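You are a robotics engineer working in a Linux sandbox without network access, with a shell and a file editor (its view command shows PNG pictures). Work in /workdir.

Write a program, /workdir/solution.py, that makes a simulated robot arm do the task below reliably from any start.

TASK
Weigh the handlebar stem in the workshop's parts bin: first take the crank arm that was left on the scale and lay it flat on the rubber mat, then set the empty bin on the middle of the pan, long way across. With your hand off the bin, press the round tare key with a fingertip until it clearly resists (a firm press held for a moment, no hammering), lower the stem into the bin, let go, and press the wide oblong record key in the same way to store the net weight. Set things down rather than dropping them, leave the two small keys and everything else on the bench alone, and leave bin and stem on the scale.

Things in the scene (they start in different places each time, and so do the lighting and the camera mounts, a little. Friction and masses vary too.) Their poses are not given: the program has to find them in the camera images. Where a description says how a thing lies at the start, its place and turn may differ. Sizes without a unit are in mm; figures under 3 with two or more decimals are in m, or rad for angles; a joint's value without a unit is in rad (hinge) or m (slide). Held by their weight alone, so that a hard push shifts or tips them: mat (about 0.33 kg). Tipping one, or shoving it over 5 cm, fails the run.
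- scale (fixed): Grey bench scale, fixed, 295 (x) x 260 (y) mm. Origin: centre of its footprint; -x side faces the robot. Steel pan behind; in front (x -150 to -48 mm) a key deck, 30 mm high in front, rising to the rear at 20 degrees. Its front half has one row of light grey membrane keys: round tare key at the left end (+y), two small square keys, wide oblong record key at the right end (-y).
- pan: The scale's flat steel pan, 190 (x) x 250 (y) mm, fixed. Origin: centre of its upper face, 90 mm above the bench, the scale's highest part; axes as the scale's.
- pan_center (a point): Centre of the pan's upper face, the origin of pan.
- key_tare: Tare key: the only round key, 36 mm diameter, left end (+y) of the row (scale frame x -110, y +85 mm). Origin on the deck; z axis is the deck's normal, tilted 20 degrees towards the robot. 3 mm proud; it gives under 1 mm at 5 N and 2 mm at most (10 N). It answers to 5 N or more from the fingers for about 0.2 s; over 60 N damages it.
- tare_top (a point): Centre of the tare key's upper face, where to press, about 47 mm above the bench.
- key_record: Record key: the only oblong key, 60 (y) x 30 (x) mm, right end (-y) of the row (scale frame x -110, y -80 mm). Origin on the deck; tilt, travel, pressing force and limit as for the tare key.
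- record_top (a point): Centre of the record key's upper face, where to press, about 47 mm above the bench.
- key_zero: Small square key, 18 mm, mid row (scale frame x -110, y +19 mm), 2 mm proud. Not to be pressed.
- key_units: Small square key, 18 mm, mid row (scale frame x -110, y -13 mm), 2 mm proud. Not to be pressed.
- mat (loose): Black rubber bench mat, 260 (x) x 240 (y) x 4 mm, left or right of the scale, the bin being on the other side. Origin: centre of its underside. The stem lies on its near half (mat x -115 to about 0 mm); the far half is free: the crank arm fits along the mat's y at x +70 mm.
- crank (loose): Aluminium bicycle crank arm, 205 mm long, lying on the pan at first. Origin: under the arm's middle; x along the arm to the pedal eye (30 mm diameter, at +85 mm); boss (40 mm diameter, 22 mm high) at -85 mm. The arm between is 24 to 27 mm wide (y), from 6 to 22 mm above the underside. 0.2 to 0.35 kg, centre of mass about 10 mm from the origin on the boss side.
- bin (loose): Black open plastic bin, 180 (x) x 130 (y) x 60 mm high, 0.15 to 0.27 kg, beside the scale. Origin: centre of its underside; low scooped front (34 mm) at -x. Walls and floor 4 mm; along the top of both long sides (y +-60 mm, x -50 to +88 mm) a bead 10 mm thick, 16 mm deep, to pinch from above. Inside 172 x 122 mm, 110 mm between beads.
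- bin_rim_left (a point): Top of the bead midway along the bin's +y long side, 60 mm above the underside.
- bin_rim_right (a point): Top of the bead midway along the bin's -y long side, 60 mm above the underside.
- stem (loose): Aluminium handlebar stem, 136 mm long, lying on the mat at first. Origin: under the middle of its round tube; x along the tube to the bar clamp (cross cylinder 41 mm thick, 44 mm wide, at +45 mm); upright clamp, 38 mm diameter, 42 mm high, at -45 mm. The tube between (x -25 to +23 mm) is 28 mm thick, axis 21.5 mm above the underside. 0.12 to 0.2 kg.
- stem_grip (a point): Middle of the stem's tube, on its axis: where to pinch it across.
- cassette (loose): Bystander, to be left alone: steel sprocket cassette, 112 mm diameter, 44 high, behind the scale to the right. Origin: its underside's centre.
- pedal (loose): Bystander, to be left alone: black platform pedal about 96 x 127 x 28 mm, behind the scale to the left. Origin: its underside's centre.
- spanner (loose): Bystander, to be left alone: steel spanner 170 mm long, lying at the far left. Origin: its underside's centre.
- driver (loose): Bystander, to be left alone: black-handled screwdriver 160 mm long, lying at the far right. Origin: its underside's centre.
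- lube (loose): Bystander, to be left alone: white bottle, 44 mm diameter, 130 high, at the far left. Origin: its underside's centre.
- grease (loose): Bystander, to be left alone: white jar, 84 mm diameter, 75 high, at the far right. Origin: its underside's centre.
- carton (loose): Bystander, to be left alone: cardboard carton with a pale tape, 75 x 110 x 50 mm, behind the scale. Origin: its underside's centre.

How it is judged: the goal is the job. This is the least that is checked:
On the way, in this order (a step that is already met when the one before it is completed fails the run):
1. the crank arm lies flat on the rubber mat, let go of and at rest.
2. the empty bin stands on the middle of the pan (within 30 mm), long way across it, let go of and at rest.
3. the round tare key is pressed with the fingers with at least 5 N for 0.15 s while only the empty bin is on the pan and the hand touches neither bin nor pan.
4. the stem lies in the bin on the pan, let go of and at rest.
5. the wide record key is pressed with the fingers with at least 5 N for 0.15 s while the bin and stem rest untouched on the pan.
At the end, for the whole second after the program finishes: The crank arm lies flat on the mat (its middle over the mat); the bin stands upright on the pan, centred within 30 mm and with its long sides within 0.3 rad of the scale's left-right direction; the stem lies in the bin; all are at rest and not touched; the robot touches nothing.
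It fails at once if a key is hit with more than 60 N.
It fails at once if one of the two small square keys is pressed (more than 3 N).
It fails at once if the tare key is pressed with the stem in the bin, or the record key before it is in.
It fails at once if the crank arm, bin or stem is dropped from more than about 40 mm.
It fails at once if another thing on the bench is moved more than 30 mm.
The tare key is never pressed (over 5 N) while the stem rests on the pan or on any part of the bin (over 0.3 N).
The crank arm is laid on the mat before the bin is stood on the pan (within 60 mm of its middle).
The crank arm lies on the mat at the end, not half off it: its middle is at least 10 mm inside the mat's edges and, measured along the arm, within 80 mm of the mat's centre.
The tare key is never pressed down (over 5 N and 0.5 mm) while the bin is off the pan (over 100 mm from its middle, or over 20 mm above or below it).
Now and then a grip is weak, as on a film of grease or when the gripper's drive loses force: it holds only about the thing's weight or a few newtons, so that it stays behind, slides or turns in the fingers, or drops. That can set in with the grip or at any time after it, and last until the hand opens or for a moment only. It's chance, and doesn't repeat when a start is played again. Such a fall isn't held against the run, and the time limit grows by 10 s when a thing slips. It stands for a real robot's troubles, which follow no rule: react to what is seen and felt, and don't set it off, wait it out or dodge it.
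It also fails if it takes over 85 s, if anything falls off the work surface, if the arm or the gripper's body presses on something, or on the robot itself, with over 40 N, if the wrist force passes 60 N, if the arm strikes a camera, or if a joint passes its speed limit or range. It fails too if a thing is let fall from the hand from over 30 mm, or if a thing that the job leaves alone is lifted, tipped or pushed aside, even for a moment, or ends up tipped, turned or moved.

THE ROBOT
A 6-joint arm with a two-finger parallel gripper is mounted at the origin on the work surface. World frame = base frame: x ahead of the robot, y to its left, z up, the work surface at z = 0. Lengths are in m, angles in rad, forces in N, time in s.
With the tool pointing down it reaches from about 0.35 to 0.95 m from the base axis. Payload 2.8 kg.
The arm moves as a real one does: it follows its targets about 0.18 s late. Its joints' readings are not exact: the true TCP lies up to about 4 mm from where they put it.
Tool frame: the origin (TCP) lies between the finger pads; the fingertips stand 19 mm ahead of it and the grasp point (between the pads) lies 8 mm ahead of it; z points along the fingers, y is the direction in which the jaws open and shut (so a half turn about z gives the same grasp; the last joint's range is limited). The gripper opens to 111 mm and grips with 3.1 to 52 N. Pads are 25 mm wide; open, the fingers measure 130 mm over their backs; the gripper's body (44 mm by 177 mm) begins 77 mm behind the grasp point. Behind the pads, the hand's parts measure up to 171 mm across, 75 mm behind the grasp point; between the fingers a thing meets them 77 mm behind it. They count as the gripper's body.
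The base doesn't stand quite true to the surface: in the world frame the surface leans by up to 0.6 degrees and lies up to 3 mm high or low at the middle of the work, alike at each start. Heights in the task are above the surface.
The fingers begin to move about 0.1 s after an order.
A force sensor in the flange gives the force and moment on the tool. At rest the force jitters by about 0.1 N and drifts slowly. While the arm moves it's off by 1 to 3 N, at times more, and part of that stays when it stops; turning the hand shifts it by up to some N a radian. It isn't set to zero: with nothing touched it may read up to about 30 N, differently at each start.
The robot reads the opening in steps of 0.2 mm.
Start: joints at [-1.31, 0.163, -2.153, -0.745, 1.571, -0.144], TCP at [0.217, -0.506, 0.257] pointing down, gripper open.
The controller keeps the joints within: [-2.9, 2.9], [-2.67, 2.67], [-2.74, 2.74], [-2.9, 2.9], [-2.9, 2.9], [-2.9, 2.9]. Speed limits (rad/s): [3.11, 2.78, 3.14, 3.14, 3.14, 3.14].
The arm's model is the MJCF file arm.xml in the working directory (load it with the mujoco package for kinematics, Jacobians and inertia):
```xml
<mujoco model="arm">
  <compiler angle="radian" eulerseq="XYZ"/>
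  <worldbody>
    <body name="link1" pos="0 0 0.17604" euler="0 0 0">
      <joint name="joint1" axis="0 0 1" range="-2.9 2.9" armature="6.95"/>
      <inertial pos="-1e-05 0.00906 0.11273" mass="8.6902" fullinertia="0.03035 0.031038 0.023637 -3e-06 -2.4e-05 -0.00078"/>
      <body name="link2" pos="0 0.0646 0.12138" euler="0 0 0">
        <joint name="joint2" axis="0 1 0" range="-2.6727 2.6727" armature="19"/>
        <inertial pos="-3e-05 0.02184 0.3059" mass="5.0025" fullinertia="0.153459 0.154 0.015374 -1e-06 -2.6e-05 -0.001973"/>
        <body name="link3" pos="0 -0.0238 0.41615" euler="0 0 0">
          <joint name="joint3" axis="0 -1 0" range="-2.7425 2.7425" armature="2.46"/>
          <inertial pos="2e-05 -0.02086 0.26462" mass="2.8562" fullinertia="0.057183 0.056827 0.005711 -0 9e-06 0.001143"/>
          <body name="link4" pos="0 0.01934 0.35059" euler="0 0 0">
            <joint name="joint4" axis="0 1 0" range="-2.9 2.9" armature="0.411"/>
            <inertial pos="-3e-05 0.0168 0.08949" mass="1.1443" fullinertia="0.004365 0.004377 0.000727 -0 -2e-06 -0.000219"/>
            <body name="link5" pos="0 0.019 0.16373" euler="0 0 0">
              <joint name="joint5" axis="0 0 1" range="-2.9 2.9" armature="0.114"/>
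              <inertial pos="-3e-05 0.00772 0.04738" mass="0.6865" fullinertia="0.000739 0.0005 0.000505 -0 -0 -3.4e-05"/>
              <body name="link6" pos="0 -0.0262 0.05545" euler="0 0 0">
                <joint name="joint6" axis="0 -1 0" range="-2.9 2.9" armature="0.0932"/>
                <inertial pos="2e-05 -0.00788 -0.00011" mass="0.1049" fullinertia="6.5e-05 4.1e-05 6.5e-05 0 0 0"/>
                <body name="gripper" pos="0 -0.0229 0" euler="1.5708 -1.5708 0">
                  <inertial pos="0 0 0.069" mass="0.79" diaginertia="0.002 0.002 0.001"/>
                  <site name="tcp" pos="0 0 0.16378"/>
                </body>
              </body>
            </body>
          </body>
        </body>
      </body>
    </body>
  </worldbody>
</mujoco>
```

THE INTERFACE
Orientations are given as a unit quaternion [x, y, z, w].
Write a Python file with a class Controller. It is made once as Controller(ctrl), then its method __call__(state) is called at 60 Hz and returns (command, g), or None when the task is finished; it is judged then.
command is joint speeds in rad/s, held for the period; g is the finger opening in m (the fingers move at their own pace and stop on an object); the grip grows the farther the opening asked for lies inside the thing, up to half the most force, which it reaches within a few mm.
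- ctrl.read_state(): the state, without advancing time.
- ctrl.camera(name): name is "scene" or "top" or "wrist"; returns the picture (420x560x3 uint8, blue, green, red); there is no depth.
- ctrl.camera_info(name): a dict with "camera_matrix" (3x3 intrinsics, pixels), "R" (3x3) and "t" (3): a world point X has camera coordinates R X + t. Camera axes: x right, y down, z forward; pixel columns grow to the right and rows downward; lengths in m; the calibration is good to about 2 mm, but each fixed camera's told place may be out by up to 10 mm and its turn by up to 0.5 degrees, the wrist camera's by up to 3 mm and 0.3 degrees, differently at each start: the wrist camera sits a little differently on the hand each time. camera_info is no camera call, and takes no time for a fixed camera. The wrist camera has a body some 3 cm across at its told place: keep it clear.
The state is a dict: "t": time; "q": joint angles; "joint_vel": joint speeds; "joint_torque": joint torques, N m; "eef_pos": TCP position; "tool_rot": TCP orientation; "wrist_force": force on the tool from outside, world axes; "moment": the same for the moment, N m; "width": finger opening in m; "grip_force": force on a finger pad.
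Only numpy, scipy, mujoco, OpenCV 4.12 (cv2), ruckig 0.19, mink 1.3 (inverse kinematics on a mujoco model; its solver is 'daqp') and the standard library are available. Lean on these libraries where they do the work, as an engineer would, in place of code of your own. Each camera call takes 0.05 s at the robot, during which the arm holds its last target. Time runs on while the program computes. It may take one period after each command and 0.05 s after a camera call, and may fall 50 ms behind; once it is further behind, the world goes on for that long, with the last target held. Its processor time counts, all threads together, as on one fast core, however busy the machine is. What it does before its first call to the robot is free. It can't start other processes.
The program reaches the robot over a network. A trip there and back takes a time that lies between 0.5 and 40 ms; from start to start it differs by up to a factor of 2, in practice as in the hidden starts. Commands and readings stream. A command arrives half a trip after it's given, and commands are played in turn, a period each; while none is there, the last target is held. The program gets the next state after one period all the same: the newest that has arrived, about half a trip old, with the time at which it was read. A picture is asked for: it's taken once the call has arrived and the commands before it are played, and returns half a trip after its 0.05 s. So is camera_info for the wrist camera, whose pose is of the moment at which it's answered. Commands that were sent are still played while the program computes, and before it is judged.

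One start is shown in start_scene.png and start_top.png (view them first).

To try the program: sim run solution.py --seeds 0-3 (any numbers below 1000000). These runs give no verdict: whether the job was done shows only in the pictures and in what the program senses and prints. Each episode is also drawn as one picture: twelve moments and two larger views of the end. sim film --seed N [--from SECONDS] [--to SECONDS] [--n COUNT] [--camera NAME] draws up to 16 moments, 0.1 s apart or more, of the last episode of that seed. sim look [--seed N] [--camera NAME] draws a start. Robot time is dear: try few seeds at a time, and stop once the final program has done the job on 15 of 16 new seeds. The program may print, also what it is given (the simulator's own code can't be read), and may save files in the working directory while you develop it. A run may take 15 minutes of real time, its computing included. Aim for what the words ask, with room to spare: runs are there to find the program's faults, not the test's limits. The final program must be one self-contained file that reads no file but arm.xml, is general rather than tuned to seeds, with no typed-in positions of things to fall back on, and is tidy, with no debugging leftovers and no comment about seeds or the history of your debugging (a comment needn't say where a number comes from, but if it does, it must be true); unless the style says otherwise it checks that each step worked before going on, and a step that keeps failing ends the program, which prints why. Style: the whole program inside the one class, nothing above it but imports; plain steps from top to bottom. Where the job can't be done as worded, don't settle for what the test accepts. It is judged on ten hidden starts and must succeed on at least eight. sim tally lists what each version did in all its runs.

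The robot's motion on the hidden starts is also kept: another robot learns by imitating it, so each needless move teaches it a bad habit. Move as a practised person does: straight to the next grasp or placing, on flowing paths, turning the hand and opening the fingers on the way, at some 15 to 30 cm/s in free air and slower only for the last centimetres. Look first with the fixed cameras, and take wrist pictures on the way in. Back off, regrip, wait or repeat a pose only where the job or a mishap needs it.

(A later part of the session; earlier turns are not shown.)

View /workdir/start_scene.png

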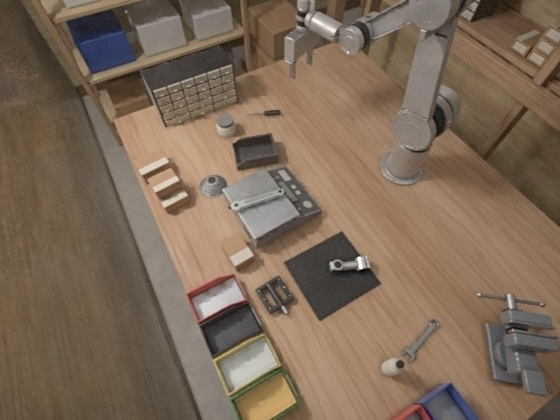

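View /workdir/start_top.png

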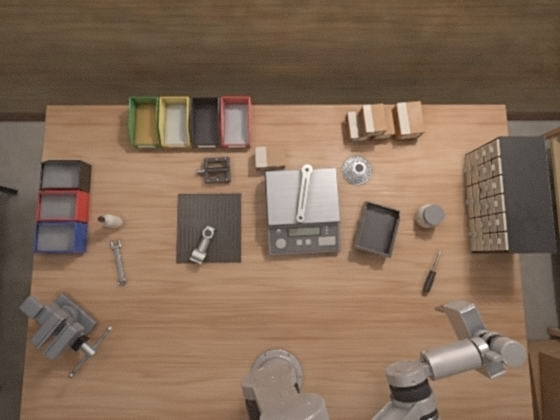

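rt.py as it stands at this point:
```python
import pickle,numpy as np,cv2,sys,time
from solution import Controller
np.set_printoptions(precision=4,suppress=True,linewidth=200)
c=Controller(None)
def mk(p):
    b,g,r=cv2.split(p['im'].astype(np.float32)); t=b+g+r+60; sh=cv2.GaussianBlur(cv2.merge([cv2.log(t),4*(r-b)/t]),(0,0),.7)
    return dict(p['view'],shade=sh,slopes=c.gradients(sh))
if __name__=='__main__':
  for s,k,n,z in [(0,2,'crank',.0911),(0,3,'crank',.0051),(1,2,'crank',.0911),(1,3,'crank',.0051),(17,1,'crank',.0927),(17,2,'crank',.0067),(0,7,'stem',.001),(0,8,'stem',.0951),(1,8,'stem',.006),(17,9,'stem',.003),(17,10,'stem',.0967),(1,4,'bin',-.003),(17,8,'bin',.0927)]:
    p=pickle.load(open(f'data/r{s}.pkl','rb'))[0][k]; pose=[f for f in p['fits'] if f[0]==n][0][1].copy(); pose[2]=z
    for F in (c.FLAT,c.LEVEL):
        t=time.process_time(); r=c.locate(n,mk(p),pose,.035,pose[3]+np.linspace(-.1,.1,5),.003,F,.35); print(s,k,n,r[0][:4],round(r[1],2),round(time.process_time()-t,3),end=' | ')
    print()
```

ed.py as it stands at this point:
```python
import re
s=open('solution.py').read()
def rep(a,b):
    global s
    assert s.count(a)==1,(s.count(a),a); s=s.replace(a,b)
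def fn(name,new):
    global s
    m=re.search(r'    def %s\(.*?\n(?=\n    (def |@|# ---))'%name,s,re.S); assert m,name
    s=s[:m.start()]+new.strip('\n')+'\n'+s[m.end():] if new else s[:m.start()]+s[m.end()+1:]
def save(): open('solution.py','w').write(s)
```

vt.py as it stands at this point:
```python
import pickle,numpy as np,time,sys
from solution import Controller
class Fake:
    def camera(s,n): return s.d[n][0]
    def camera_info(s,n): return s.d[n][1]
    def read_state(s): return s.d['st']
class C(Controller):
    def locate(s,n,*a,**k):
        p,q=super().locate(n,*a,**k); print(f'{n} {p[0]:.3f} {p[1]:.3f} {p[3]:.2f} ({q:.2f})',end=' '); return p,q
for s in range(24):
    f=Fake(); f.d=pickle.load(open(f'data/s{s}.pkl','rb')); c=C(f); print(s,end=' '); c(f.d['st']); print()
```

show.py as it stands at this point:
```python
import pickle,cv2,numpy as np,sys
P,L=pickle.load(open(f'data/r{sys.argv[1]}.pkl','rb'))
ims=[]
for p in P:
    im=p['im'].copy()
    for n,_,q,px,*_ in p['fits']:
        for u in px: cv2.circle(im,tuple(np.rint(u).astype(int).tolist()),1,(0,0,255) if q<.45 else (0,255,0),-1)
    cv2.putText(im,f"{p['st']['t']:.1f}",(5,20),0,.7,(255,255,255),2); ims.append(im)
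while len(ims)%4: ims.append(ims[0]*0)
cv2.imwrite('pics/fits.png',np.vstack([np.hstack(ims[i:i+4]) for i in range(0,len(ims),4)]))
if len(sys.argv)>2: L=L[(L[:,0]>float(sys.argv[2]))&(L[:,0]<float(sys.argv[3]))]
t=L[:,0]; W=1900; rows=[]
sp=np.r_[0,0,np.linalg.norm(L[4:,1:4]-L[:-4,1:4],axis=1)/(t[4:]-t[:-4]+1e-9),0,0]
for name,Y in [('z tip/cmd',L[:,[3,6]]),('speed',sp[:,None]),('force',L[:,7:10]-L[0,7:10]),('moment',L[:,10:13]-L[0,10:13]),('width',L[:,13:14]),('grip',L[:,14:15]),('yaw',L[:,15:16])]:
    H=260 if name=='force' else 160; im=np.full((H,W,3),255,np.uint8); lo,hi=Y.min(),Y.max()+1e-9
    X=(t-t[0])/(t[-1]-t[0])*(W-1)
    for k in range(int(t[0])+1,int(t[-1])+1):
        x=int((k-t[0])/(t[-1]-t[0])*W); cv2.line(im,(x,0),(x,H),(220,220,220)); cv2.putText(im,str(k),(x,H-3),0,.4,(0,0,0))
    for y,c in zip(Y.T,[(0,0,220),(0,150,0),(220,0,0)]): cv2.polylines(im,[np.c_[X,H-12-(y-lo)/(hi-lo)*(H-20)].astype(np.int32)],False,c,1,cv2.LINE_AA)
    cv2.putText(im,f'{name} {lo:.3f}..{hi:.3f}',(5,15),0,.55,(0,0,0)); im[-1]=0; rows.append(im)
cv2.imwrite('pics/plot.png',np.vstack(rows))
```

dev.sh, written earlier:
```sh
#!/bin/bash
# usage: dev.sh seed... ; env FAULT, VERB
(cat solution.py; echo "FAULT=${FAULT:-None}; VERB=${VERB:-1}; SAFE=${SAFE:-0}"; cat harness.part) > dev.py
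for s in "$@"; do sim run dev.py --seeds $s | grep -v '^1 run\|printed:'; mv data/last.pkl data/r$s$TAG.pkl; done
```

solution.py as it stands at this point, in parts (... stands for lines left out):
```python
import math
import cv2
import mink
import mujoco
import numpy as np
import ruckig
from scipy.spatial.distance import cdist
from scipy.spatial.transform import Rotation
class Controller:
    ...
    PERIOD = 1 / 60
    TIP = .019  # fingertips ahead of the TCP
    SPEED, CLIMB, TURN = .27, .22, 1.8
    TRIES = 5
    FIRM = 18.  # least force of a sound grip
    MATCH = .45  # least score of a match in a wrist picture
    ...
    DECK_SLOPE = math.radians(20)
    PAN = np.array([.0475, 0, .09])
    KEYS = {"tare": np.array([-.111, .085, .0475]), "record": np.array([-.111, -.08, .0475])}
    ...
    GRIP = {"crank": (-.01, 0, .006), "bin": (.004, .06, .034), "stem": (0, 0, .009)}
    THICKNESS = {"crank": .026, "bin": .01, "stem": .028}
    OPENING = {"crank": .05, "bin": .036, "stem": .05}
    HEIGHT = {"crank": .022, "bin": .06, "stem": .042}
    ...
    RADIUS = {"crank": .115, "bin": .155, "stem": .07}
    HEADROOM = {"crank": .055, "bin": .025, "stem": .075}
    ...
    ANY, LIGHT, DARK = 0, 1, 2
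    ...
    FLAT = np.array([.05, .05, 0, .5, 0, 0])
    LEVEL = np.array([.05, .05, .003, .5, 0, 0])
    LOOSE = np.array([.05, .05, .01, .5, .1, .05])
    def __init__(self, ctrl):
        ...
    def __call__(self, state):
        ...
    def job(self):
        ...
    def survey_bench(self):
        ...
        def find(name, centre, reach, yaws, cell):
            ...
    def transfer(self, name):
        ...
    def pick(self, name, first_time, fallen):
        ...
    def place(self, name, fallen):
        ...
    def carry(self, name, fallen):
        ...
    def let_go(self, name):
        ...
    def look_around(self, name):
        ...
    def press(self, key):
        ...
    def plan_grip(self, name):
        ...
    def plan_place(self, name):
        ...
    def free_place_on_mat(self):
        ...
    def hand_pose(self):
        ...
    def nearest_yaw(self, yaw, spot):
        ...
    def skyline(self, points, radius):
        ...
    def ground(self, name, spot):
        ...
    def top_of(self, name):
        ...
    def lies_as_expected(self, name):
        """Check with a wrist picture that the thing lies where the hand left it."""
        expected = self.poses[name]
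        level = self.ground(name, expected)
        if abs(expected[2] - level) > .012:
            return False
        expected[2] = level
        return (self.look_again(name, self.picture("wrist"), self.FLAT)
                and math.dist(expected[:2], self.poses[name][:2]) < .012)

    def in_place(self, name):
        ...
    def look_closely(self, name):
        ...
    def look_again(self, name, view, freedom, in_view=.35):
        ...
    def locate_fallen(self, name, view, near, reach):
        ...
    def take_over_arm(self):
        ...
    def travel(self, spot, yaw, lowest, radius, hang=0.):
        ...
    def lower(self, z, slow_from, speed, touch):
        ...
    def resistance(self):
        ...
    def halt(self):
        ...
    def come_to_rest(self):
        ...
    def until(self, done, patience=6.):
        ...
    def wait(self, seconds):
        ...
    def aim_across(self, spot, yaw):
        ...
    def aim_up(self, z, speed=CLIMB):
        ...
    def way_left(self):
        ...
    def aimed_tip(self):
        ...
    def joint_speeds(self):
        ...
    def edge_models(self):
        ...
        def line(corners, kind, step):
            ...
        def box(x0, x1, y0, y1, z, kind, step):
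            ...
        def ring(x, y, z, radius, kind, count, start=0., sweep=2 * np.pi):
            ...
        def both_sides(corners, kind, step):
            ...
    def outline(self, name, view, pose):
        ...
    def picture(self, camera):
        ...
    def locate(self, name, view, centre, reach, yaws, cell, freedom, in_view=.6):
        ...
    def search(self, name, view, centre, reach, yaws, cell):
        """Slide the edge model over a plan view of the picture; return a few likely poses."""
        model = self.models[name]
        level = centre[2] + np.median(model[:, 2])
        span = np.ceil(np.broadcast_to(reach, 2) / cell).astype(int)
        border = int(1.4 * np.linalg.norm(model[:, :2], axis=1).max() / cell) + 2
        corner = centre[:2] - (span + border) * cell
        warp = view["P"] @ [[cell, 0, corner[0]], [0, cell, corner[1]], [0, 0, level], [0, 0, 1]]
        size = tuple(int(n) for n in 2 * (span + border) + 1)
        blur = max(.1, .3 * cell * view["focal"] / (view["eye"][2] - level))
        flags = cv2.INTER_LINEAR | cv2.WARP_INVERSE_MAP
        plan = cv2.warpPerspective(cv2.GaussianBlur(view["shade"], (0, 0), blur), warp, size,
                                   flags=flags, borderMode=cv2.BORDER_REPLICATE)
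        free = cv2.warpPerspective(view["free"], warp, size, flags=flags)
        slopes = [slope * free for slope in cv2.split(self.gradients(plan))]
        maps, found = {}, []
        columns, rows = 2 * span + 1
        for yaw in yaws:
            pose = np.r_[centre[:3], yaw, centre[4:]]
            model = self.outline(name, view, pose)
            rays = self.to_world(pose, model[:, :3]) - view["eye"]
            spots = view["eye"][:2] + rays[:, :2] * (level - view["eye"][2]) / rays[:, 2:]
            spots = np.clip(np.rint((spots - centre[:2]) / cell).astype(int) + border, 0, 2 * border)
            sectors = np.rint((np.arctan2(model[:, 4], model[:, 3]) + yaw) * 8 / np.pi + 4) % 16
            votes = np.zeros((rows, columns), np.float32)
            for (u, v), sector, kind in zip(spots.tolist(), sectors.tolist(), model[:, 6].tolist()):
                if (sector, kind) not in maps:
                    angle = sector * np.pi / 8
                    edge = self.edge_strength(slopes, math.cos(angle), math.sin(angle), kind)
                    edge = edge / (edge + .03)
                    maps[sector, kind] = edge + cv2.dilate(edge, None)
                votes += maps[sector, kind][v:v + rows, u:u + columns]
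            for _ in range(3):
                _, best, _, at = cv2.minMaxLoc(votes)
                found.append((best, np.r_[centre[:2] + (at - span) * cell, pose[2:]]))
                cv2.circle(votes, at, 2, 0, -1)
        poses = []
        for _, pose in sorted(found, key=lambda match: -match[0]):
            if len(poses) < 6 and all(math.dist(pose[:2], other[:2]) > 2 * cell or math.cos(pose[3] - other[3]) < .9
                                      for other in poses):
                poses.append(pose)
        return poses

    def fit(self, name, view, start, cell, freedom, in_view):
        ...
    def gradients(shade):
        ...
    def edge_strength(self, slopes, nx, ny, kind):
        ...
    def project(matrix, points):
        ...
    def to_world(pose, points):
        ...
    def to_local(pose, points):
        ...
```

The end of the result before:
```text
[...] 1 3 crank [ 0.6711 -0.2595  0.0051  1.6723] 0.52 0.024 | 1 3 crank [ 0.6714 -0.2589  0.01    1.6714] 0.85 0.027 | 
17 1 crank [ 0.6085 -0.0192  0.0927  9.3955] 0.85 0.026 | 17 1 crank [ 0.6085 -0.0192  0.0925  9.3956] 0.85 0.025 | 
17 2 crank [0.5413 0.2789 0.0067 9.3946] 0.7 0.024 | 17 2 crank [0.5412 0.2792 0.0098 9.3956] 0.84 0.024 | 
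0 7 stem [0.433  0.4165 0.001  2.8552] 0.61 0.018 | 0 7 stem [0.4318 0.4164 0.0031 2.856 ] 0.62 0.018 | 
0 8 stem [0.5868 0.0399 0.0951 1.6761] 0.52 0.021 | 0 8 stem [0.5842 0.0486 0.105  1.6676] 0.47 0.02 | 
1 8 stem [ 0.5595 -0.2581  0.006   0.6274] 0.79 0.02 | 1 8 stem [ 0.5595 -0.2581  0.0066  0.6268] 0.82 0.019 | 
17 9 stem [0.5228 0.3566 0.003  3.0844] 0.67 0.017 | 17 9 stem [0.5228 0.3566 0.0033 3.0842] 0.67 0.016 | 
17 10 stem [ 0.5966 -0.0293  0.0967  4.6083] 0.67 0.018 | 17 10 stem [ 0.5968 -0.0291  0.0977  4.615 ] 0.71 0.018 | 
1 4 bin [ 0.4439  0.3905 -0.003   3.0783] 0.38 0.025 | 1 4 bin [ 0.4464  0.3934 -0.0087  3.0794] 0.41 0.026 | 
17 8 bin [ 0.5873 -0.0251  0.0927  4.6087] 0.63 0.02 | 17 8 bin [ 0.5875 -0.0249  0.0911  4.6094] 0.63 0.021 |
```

```bash
cd /workdir; python - <<'E'
from rt import *
p=pickle.load(open('data/r1.pkl','rb'))[0][4]; v=mk(p); T=np.array([.4255,.402,-.003,3.072,0,0])
for x in c.search('bin',v,T,.035,T[3]+np.linspace(-.1,.1,5),.003): print(x)
r=c.fit('bin',v,T,.003,c.LEVEL,.35);print(r)
im=cv2.resize(p['im'],None,fx=3,fy=3,interpolation=cv2.INTER_CUBIC)
for u in c.project(v['P'],c.to_world(r[0],c.outline('bin',v,T)[:,:3])): cv2.circle(im,tuple(np.rint(u*3+1).astype(int).tolist()),2,(0,0,255),-1)
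cv2.imwrite('pics/m0.png',im)
E
```

View /workdir/pics/m0.png

```text
[ 0.4465  0.39   -0.003   3.072   0.      0.    ]
[ 0.4285  0.393  -0.003   3.122   0.      0.    ]
[ 0.4465  0.396  -0.003   3.122   0.      0.    ]
[ 0.4405  0.393  -0.003   3.072   0.      0.    ]
[ 0.4405  0.387  -0.003   3.022   0.      0.    ]
[ 0.4465  0.384  -0.003   2.972   0.      0.    ]
(array([ 0.4257,  0.4015, -0.0046,  3.0814,  0.    , -0.    ]), np.float64(0.6330647522651494))
```

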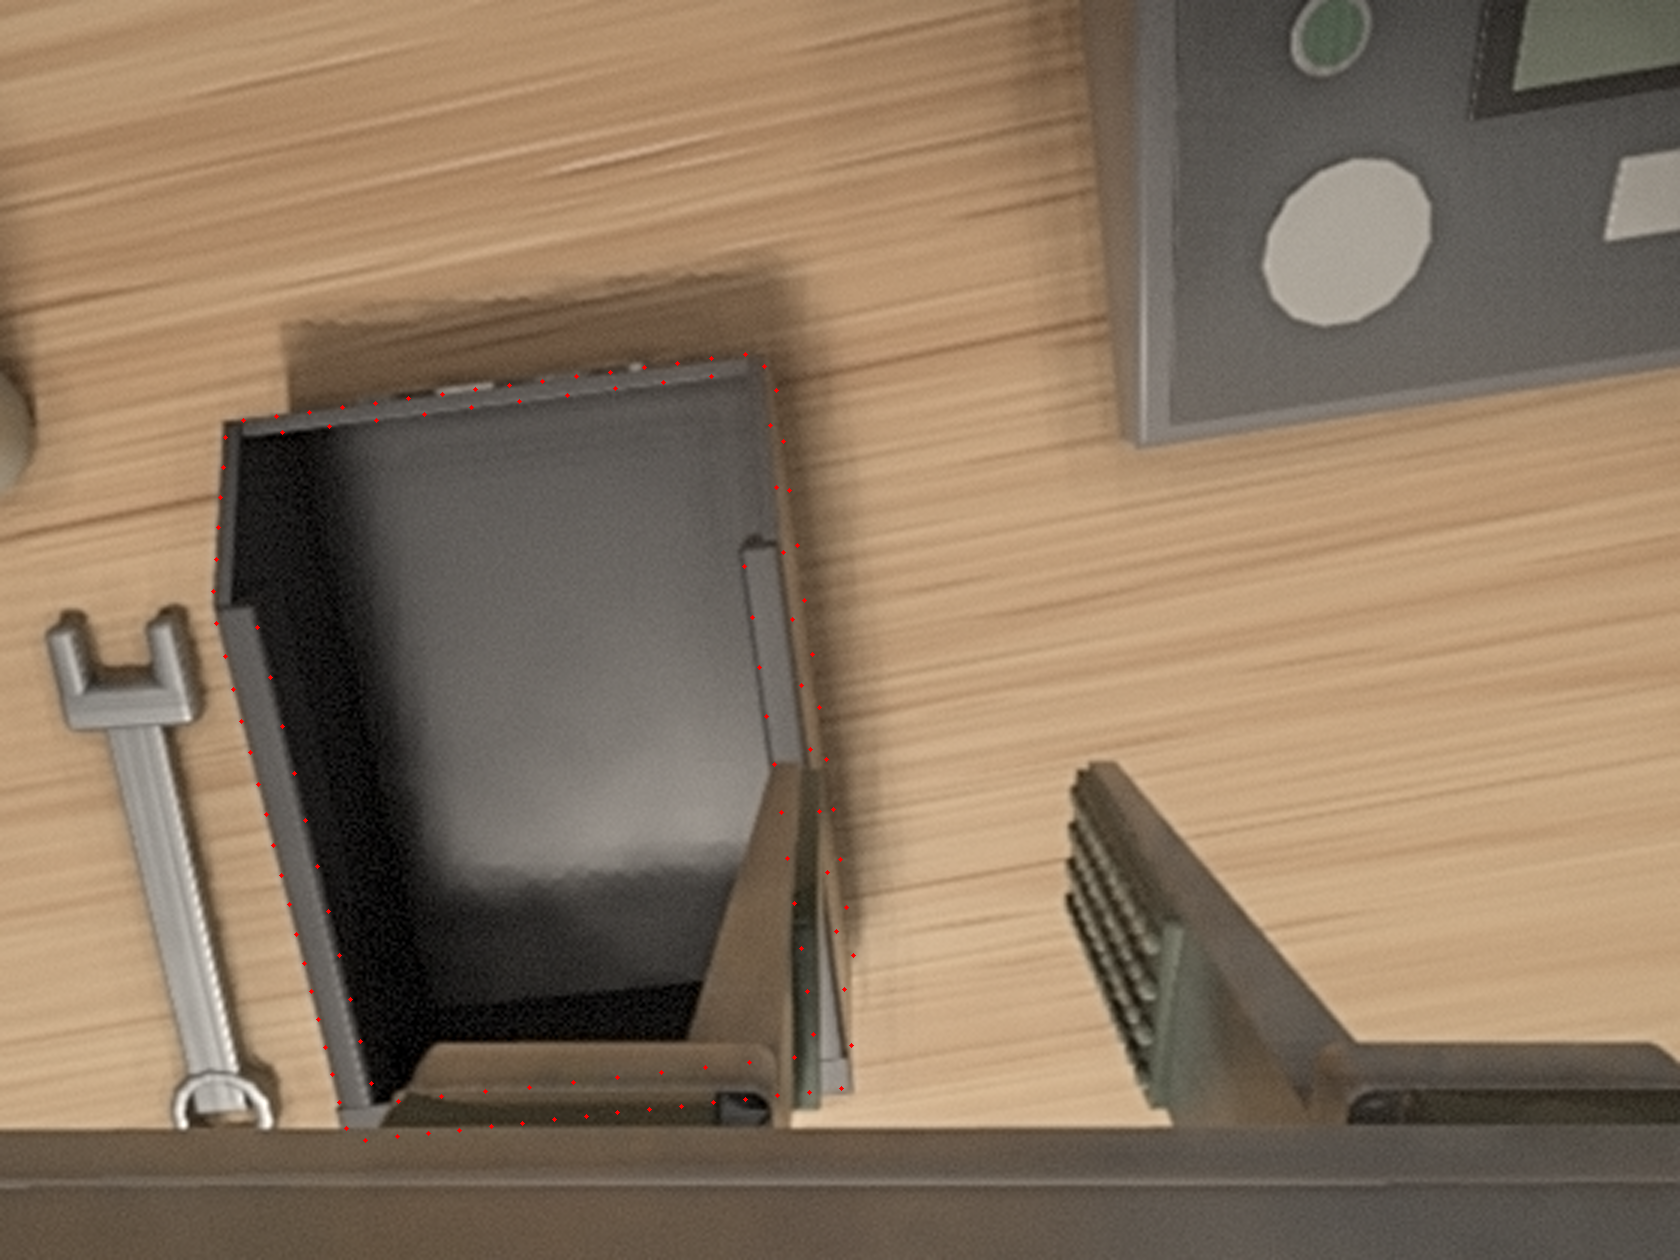

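```bash
cd /workdir; python - <<'E'
from ed import *
rep("slopes = [slope * free for slope in cv2.split(self.gradients(plan))]","slopes = cv2.split(self.gradients(plan))")
rep("                    edge = edge / (edge + .03)\n","                    edge = np.maximum(edge - .7 * cv2.blur(edge, (7, 7)), 0)  # soft shadows count less\n                    edge = np.where(free, edge / (edge + .02), np.float32(.2))\n")
rep('''        expected[2] = level
        return (self.look_again(name, self.picture("wrist"), self.FLAT)
                and math.dist(expected[:2], self.poses[name][:2]) < .012)
''','''        expected[2] = level
        seen = self.look_again(name, self.picture("wrist"), self.LEVEL)
        self.poses[name][2] = level
        return seen and math.dist(expected[:2], self.poses[name][:2]) < .012
''')
save()
E
OMP_NUM_THREADS=1 python rt.py; python vt.py | grep -o '^[0-9]* \|bin.*crank\|stem.*' | paste - - -
sed -i 's/len(s.log)%600==0 and SAFE/abs(s.forces[-1]-s.forces[0])>38 and not hasattr(s,"dumped") and not setattr(s,"dumped",1)/' harness.part; ./dev.sh 1 2 21
```

```text
0 2 crank [0.5638 0.0488 0.0911 3.5995] 0.83 0.029 | 0 2 crank [0.5638 0.0487 0.0908 3.5996] 0.83 0.027 | 
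0 3 crank [0.4602 0.3117 0.0051 3.0493] 0.75 0.028 | 0 3 crank [0.4601 0.3119 0.0072 3.0498] 0.84 0.026 | 
1 2 crank [0.6739 0.1038 0.0911 2.7367] 0.58 0.029 | 1 2 crank [0.674  0.1038 0.0902 2.7364] 0.57 0.028 | 
1 3 crank [ 0.6711 -0.2594  0.0051  1.6724] 0.52 0.028 | 1 3 crank [ 0.6714 -0.2589  0.01    1.6714] 0.85 0.031 | 
17 1 crank [ 0.6085 -0.0192  0.0927  9.3956] 0.84 0.027 | 17 1 crank [ 0.6085 -0.0192  0.0925  9.3956] 0.85 0.027 | 
17 2 crank [0.5413 0.2789 0.0067 9.3949] 0.69 0.026 | 17 2 crank [0.5412 0.2792 0.0098 9.3956] 0.84 0.026 | 
0 7 stem [0.433  0.4165 0.001  2.8552] 0.61 0.018 | 0 7 stem [0.4318 0.4164 0.0031 2.856 ] 0.62 0.018 | 
0 8 stem [0.5868 0.0399 0.0951 1.6761] 0.52 0.022 | 0 8 stem [0.5842 0.0486 0.105  1.6676] 0.47 0.024 | 
1 8 stem [ 0.5595 -0.2581  0.006   0.6274] 0.79 0.019 | 1 8 stem [ 0.5595 -0.2581  0.0066  0.6268] 0.82 0.018 | 
17 9 stem [0.5228 0.3566 0.003  3.0844] 0.67 0.021 | 17 9 stem [0.5228 0.3566 0.0033 3.0842] 0.67 0.02 | 
17 10 stem [ 0.5966 -0.0293  0.0967  4.6083] 0.67 0.024 | 17 10 stem [ 0.5968 -0.0291  0.0977  4.615 ] 0.71 0.022 | 
1 4 bin [ 0.4286  0.4004 -0.003   3.0783] 0.43 0.025 | 1 4 bin [ 0.4293  0.4017 -0.0055  3.0754] 0.6 0.024 | 
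17 8 bin [ 0.5873 -0.0251  0.0927  4.6087] 0.63 0.027 | 17 8 bin [ 0.5875 -0.0249  0.0911  4.6094] 0.63 0.026 | 
0 	bin 0.490 -0.369 3.31 (0.60) crank	stem 0.432 0.416 2.81 (0.64) 
1 	bin 0.424 0.400 6.18 (0.49) crank	stem 0.538 -0.246 0.61 (0.67) 
2 	bin 0.428 -0.314 2.79 (0.62) crank	stem 0.435 0.308 4.13 (0.51) 
3 	bin 0.393 0.442 2.87 (0.56) crank	stem 0.553 -0.314 2.29 (0.68) 
4 	bin 0.414 -0.386 6.03 (0.49) crank	stem 0.541 0.277 3.42 (0.70) 
5 	bin 0.419 0.365 5.91 (0.47) crank	stem 0.478 -0.320 1.62 (0.59) 
6 	bin 0.452 -0.359 3.01 (0.57) crank	stem 0.462 0.393 3.25 (0.63) 
7 	bin 0.485 0.293 3.42 (0.48) crank	stem 0.572 -0.273 1.91 (0.71) 
8 	bin 0.404 -0.391 3.04 (0.50) crank	stem 0.489 0.308 4.82 (0.72) 
9 	bin 0.480 0.398 3.46 (0.56) crank	stem 0.492 -0.357 2.27 (0.55) 
10 	bin 0.453 -0.353 3.42 (0.56) crank	stem 0.583 0.323 1.24 (0.71) 
11 	bin 0.548 -0.397 2.86 (0.53) crank	stem 0.472 0.261 3.75 (0.71) 
12 	bin 0.416 0.462 2.83 (0.63) crank	stem 0.482 -0.325 2.64 (0.65) 
13 	bin 0.449 0.433 5.90 (0.50) crank	stem 0.403 -0.430 2.84 (0.65) 
14 	bin 0.436 0.423 3.32 (0.63) crank	stem 0.472 -0.398 3.27 (0.71) 
15 	bin 0.405 -0.359 6.19 (0.47) crank	stem 0.463 0.351 2.86 (0.59) 
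16 	bin 0.418 0.329 3.43 (0.59) crank	stem 0.465 -0.464 3.58 (0.65) 
17 	bin 0.476 -0.332 3.23 (0.60) crank	stem 0.511 0.363 3.07 (0.66) 
18 	bin 0.513 0.389 3.20 (0.47) crank	stem 0.468 -0.383 1.61 (0.70) 
19 	bin 0.388 0.398 3.17 (0.60) crank	stem 0.486 -0.426 2.25 (0.56) 
20 	bin 0.472 0.263 3.53 (0.50) crank	stem 0.448 -0.438 3.14 (0.56) 
21 	bin 0.399 -0.248 2.83 (0.54) crank	stem 0.468 0.457 2.97 (0.47) 
22 	bin 0.418 0.252 3.42 (0.53) crank	stem 0.444 -0.346 3.05 (0.67) 
23 	bin 0.385 -0.369 6.04 (0.58) crank	stem 0.543 0.383 3.12 (0.66) 
seed 1: ran (33.11 s, 0.33 s of it while the program computed)
  peaks (forces smoothed over 0.04 s; joint_speed as a share of its limit): {'wrist_N': 13.0, 'joint_speed': 0.52}
      0.00 top scale [ 0.6112  0.1223 -0.     -0.0359 -0.     -0.    ] 0.81 d=[-38.8 122.3  -0. ]
      0.00 top mat [ 0.5661 -0.2492 -0.      0.0914  0.      0.    ] 0.77 d=[ -45.1 -371.5   -0. ]
      0.00 top bin [ 0.4192  0.4103 -0.      3.0675 -0.      0.    ] 0.43 d=[-107.2 -135.4   -0. ]
      0.00 top crank [ 0.6686  0.1136  0.09    2.7378 -0.      0.    ] 0.68 d=[ 9.9 -7.  -0. ]
      0.00 top stem [ 0.5379 -0.2463  0.004   0.6112 -0.     -0.    ] 0.68 d=[-28.2   2.9   0. ]
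      3.44 wrist scale [ 0.618   0.111   0.0012  6.2478  0.     -0.    ] 0.76 d=[  6.8 -11.3   1.2]
      3.44 wrist crank [ 0.674   0.1037  0.0912  9.0201 -0.     -0.    ] 0.58 d=[-1.3  1.4 -0. ]
      4.72 lower -> False tip-z 3.7 w 0.0499
      8.01 lower -> True tip-z 17.8 w 0.0256
      8.64 wrist crank [ 0.6606 -0.2606  0.0101  7.9468 -0.      0.    ] 0.84 d=[ 2.  -1.4  4.9]
      11.43 wrist bin [ 0.4256  0.4016 -0.0046  9.3651 -0.      0.    ] 0.73 d=[-0.2  2.7 -5.8]
      12.54 lower -> False tip-z 3.9 w 0.0359
      15.94 lower -> True tip-z 12.9 w 0.0096
      16.64 wrist bin [ 0.6679  0.1089  0.0895  1.5375  0.     -0.    ] 0.71 d=[ 1.  -0.6 -1.7]
      19.52 lower -> True tip-z 10.8 w 0.0004
      22.32 wrist mat [ 0.5706 -0.265   0.0025  6.3782 -0.     -0.    ] 0.90 d=[-2.5 -4.5  1.3]
      22.32 wrist stem [ 0.5431 -0.2606  0.0065  0.6229 -0.     -0.    ] 0.59 d=[-1.8 -2.9  0. ]
      23.38 lower -> False tip-z 3.9 w 0.0499
      27.21 lower -> True tip-z 14.7 w 0.0276
      27.93 wrist stem [ 0.6686  0.11    0.0978  1.5354 -0.     -0.    ] 0.53 d=[-0.   1.   2.6]
      30.72 lower -> True tip-z 12.1 w 0.0004
    Done: the stem's net weight is recorded.
seed 1 drawn, picture: /workdir/pics/film_35_1.png
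seed 2: ran (32.59 s, 0.32 s of it while the program computed)
  peaks (forces smoothed over 0.04 s; joint_speed as a share of its limit): {'wrist_N': 25.85, 'joint_speed': 0.55}
      0.00 top scale [ 0.5411 -0.0645  0.     -0.0135  0.     -0.    ] 0.78 d=[-108.9  -64.5    0. ]
      0.00 top mat [ 0.4675  0.2718  0.     -0.0821 -0.     -0.    ] 0.89 d=[-73.6 336.3  -0. ]
      0.00 top bin [ 0.428  -0.3144  0.      2.7863 -0.     -0.    ] 0.62 d=[ -7.4 168.7  -0. ]
      0.00 top crank [ 0.5942 -0.0685  0.09    3.5957  0.      0.    ] 0.72 d=[ 5.6 -3.4  0. ]
      0.00 top stem [ 0.4347  0.3079  0.004   4.1279  0.     -0.    ] 0.50 d=[-32.8  36.1   0. ]
      2.75 wrist scale [ 0.5341 -0.072   0.0012  6.2721 -0.     -0.    ] 0.74 d=[-6.9 -7.5  1.2]
      2.75 wrist crank [ 0.5865 -0.0743  0.0912  3.5958  0.     -0.    ] 0.71 d=[-0.7  1.6 -0. ]
      4.01 lower -> False tip-z 3.9 w 0.0499
      7.59 lower -> True tip-z 11.7 w 0.0256
      8.21 wrist crank [ 0.538   0.2533  0.0048  4.637  -0.      0.    ] 0.73 d=[ 3.3 -0.  -0.4]
      10.58 wrist bin [ 0.4194 -0.3193 -0.0009  9.0658  0.     -0.    ] 0.66 d=[-2.2  2.9 -2.1]
      11.69 lower -> False tip-z 3.6 w 0.0359
      15.04 lower -> True tip-z 13.6 w 0.0096
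      15.72 wrist bin [ 0.5808 -0.0727  0.0894  7.8405  0.     -0.    ] 0.68 d=[-2.   0.1 -1.8]
      18.72 lower -> True tip-z 11.0 w 0.0004
      20.85 wrist mat [ 0.4624  0.2646 -0.0039  6.2058 -0.     -0.    ] 0.91 d=[ 2.7  0.5 -5.1]
      20.85 wrist stem [ 0.4263  0.2977  0.0001  4.1448 -0.      0.    ] 0.69 d=[-0.6 -2.5  0. ]
      21.94 lower -> False tip-z 4.0 w 0.0499
      26.74 lower -> True tip-z 12.8 w 0.0276
      27.49 wrist stem [ 0.5855 -0.0727  0.0931  4.696  -0.      0.    ] 0.68 d=[ 3.7  0.2 -2.1]
      30.22 lower -> True tip-z 12.9 w 0.0004
    Done: the stem's net weight is recorded.
seed 2 drawn, picture: /workdir/pics/film_36_2.png
seed 21: ran (33.03 s, 0.36 s of it while the program computed)
  peaks (forces smoothed over 0.04 s; joint_speed as a share of its limit): {'wrist_N': 14.19, 'joint_speed': 0.63}
      0.00 top scale [0.5807 0.0559 0.     0.117  0.     0.    ] 0.80 d=[-69.3  55.9   0. ]
      0.00 top mat [ 0.5317  0.4355  0.     -0.0808  0.     -0.    ] 0.88 d=[-49.  379.6  -0. ]
      0.00 top bin [ 0.3986 -0.2478  0.      2.828   0.     -0.    ] 0.53 d=[-131.9  125.1    0. ]
      0.00 top crank [0.6185 0.0716 0.09   2.9868 0.     0.    ] 0.70 d=[-9.4 10.2  0. ]
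      0.00 top stem [0.4679 0.4576 0.004  2.9786 0.     0.    ] 0.47 d=[-63.8  22.1   0. ]
      3.25 wrist scale [ 0.571   0.0441  0.0009  0.1229  0.     -0.    ] 0.75 d=[ -9.7 -11.9   0.9]
      3.25 wrist crank [ 0.608   0.0605  0.0909  2.9876  0.     -0.    ] 0.67 d=[-0.7  0.5 -0. ]
      4.53 lower -> False tip-z 3.8 w 0.0499
      8.12 lower -> True tip-z 12.5 w 0.0256
      8.73 wrist crank [ 0.5946  0.4189  0.0075  1.496  -0.      0.    ] 0.71 d=[-0.5  0.9  2.6]
      11.48 wrist bin [ 0.3903 -0.2593  0.0004  2.8319  0.      0.    ] 0.78 d=[-0.4  1.4 -0.5]
      12.56 lower -> False tip-z 3.6 w 0.0359
      16.06 lower -> True tip-z 15.5 w 0.0096
      16.76 wrist bin [ 0.6181  0.0488  0.0908  1.6934  0.     -0.    ] 0.68 d=[-1.2 -0.9 -0. ]
      19.74 lower -> True tip-z 11.9 w 0.0004
      22.07 wrist mat [ 0.5221  0.4232 -0.0036  6.2033 -0.     -0.    ] 0.88 d=[ 2.3 -0.2 -4.5]
      22.07 wrist stem [ 0.4565  0.4474  0.0004  3.0023 -0.      0.    ] 0.72 d=[ 0.7  2.3 -0. ]
      23.18 lower -> False tip-z 3.8 w 0.0499
      27.18 lower -> True tip-z 14.8 w 0.0276
      27.89 wrist stem [0.6224 0.0487 0.0952 1.5936 0.     0.    ] 0.66 d=[ 3.6 -0.2  0.3]
      30.56 lower -> True tip-z 14.0 w 0.0004
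    Done: the stem's net weight is recorded.
seed 21 drawn, picture: /workdir/pics/film_37_21.png
```

```bash
cd /workdir; python show.py 2
```

View /workdir/pics/plot.png

View /workdir/pics/film_36_2.png

```bash
cd /workdir; sim film --seed 2 --from 19.0 --to 30.6 --n 2 --camera wrist; python - <<'E'
import pickle,numpy as np
for s in (1,2,21):
    P,L=pickle.load(open(f'data/r{s}.pkl','rb')); print(L[:,16:].min(0).round(3),L[:,16:].max(0).round(3))
E
```

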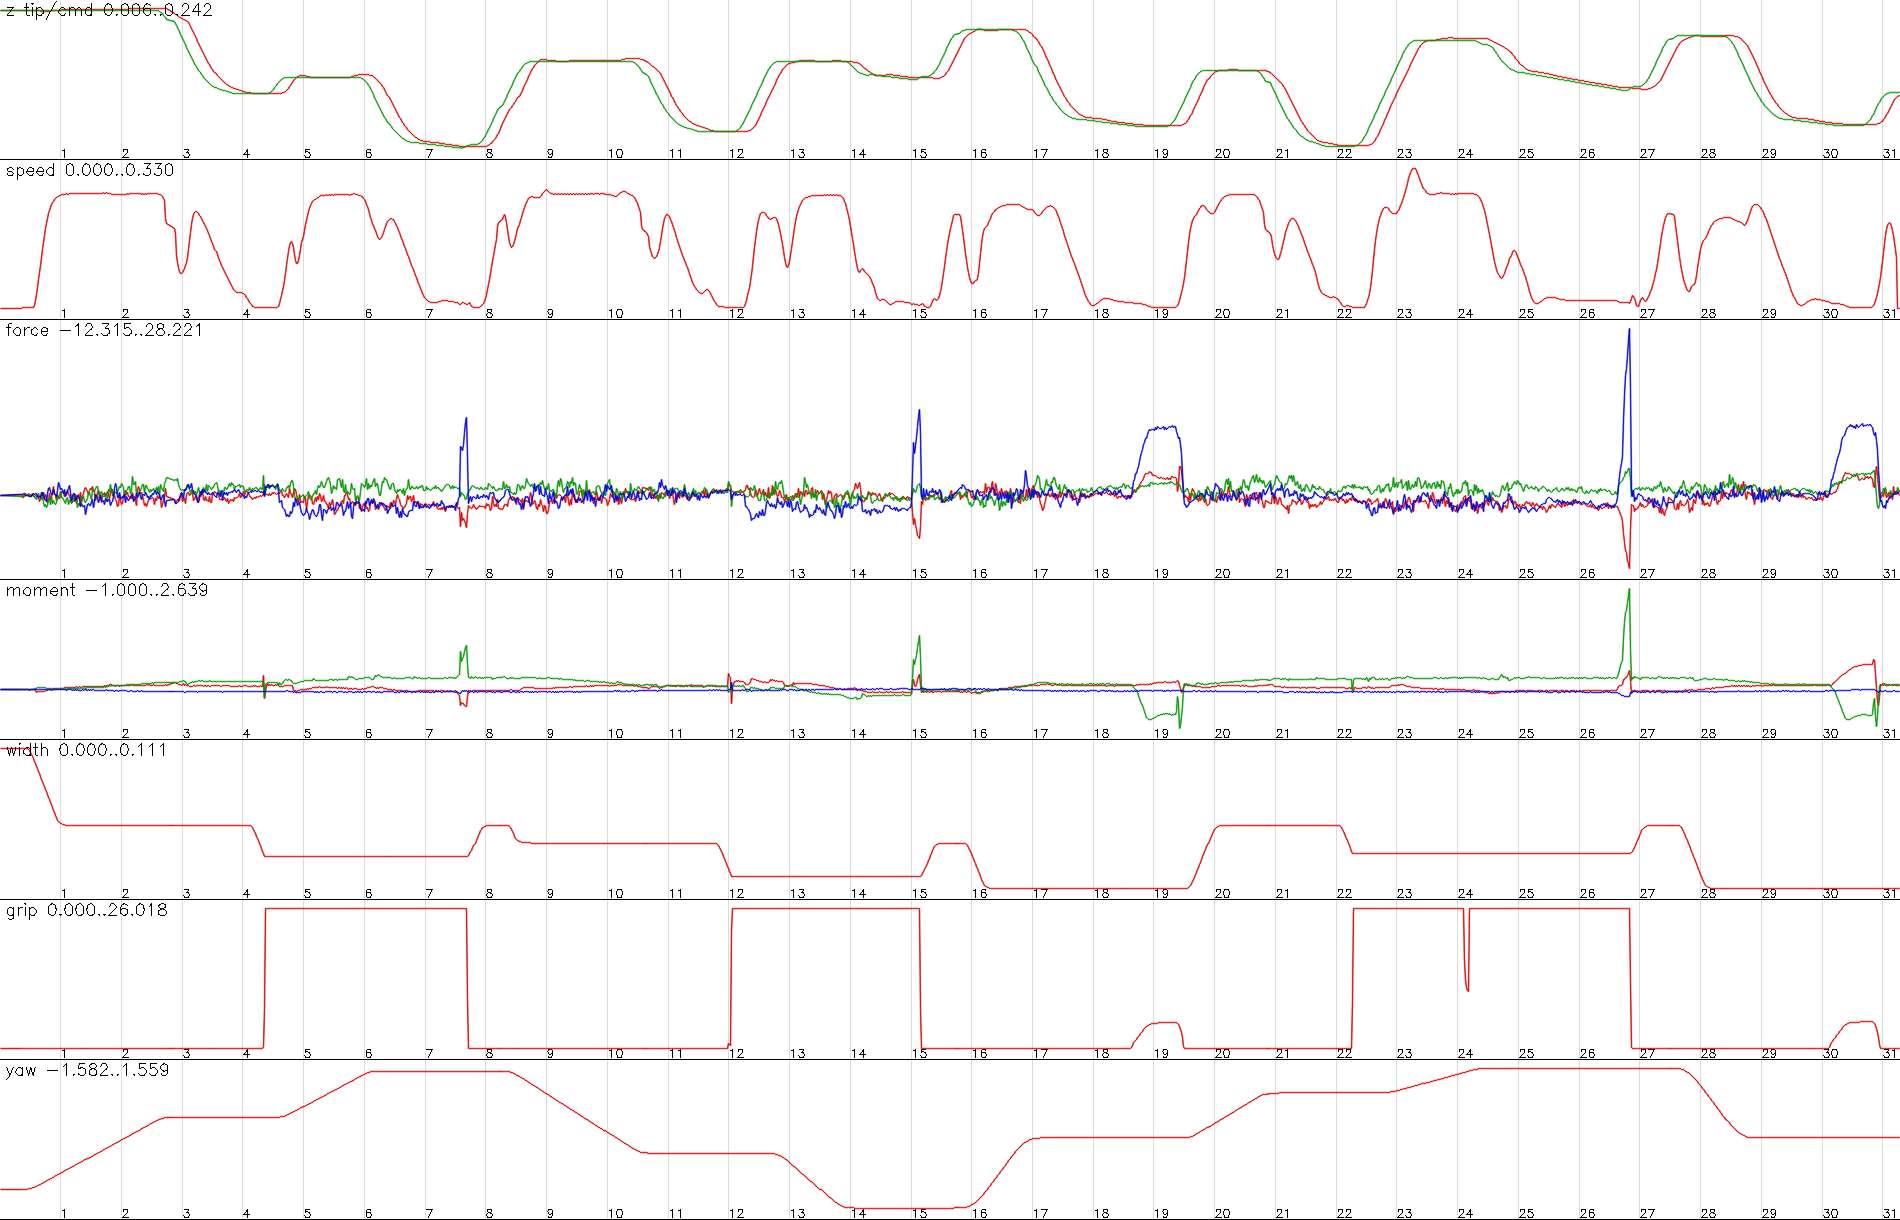

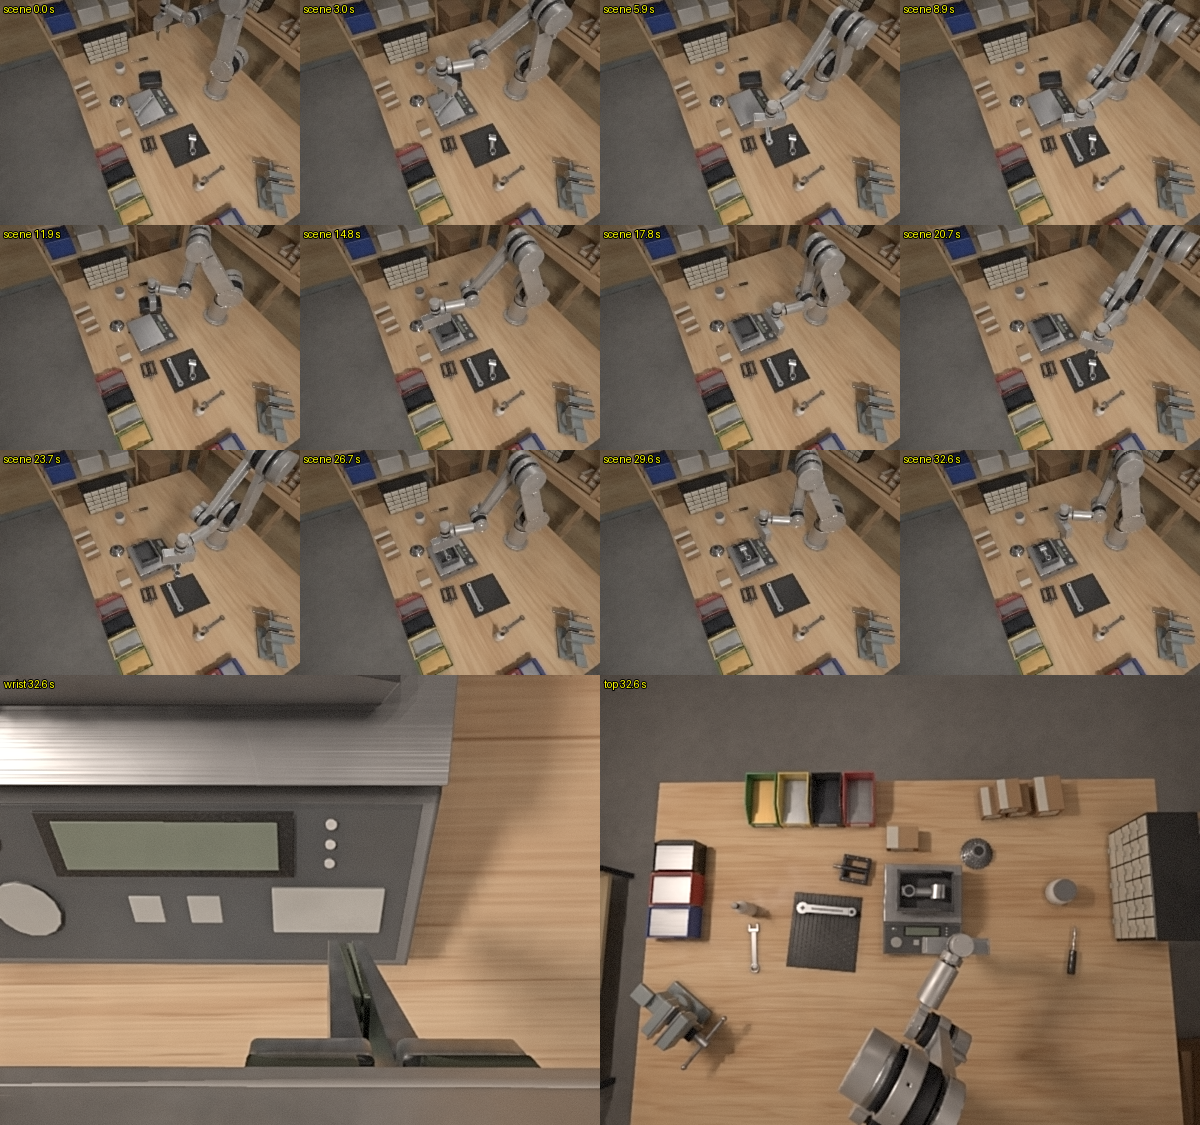

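```text
picture: /workdir/pics/part_1_2.png
[-1.31  -0.004 -2.443 -1.538  1.571 -1.493] [ 0.539  0.902 -1.758 -0.661  1.571  1.665]
[-1.31   0.044 -2.678 -1.814  1.571 -1.818] [ 0.458  0.816 -1.926 -0.734  1.571  1.35 ]
[-1.31  -0.019 -2.563 -1.698  1.571 -0.404] [ 0.651  0.922 -1.729 -0.715  1.571  2.136]
```

View /workdir/pics/part_1_2.png

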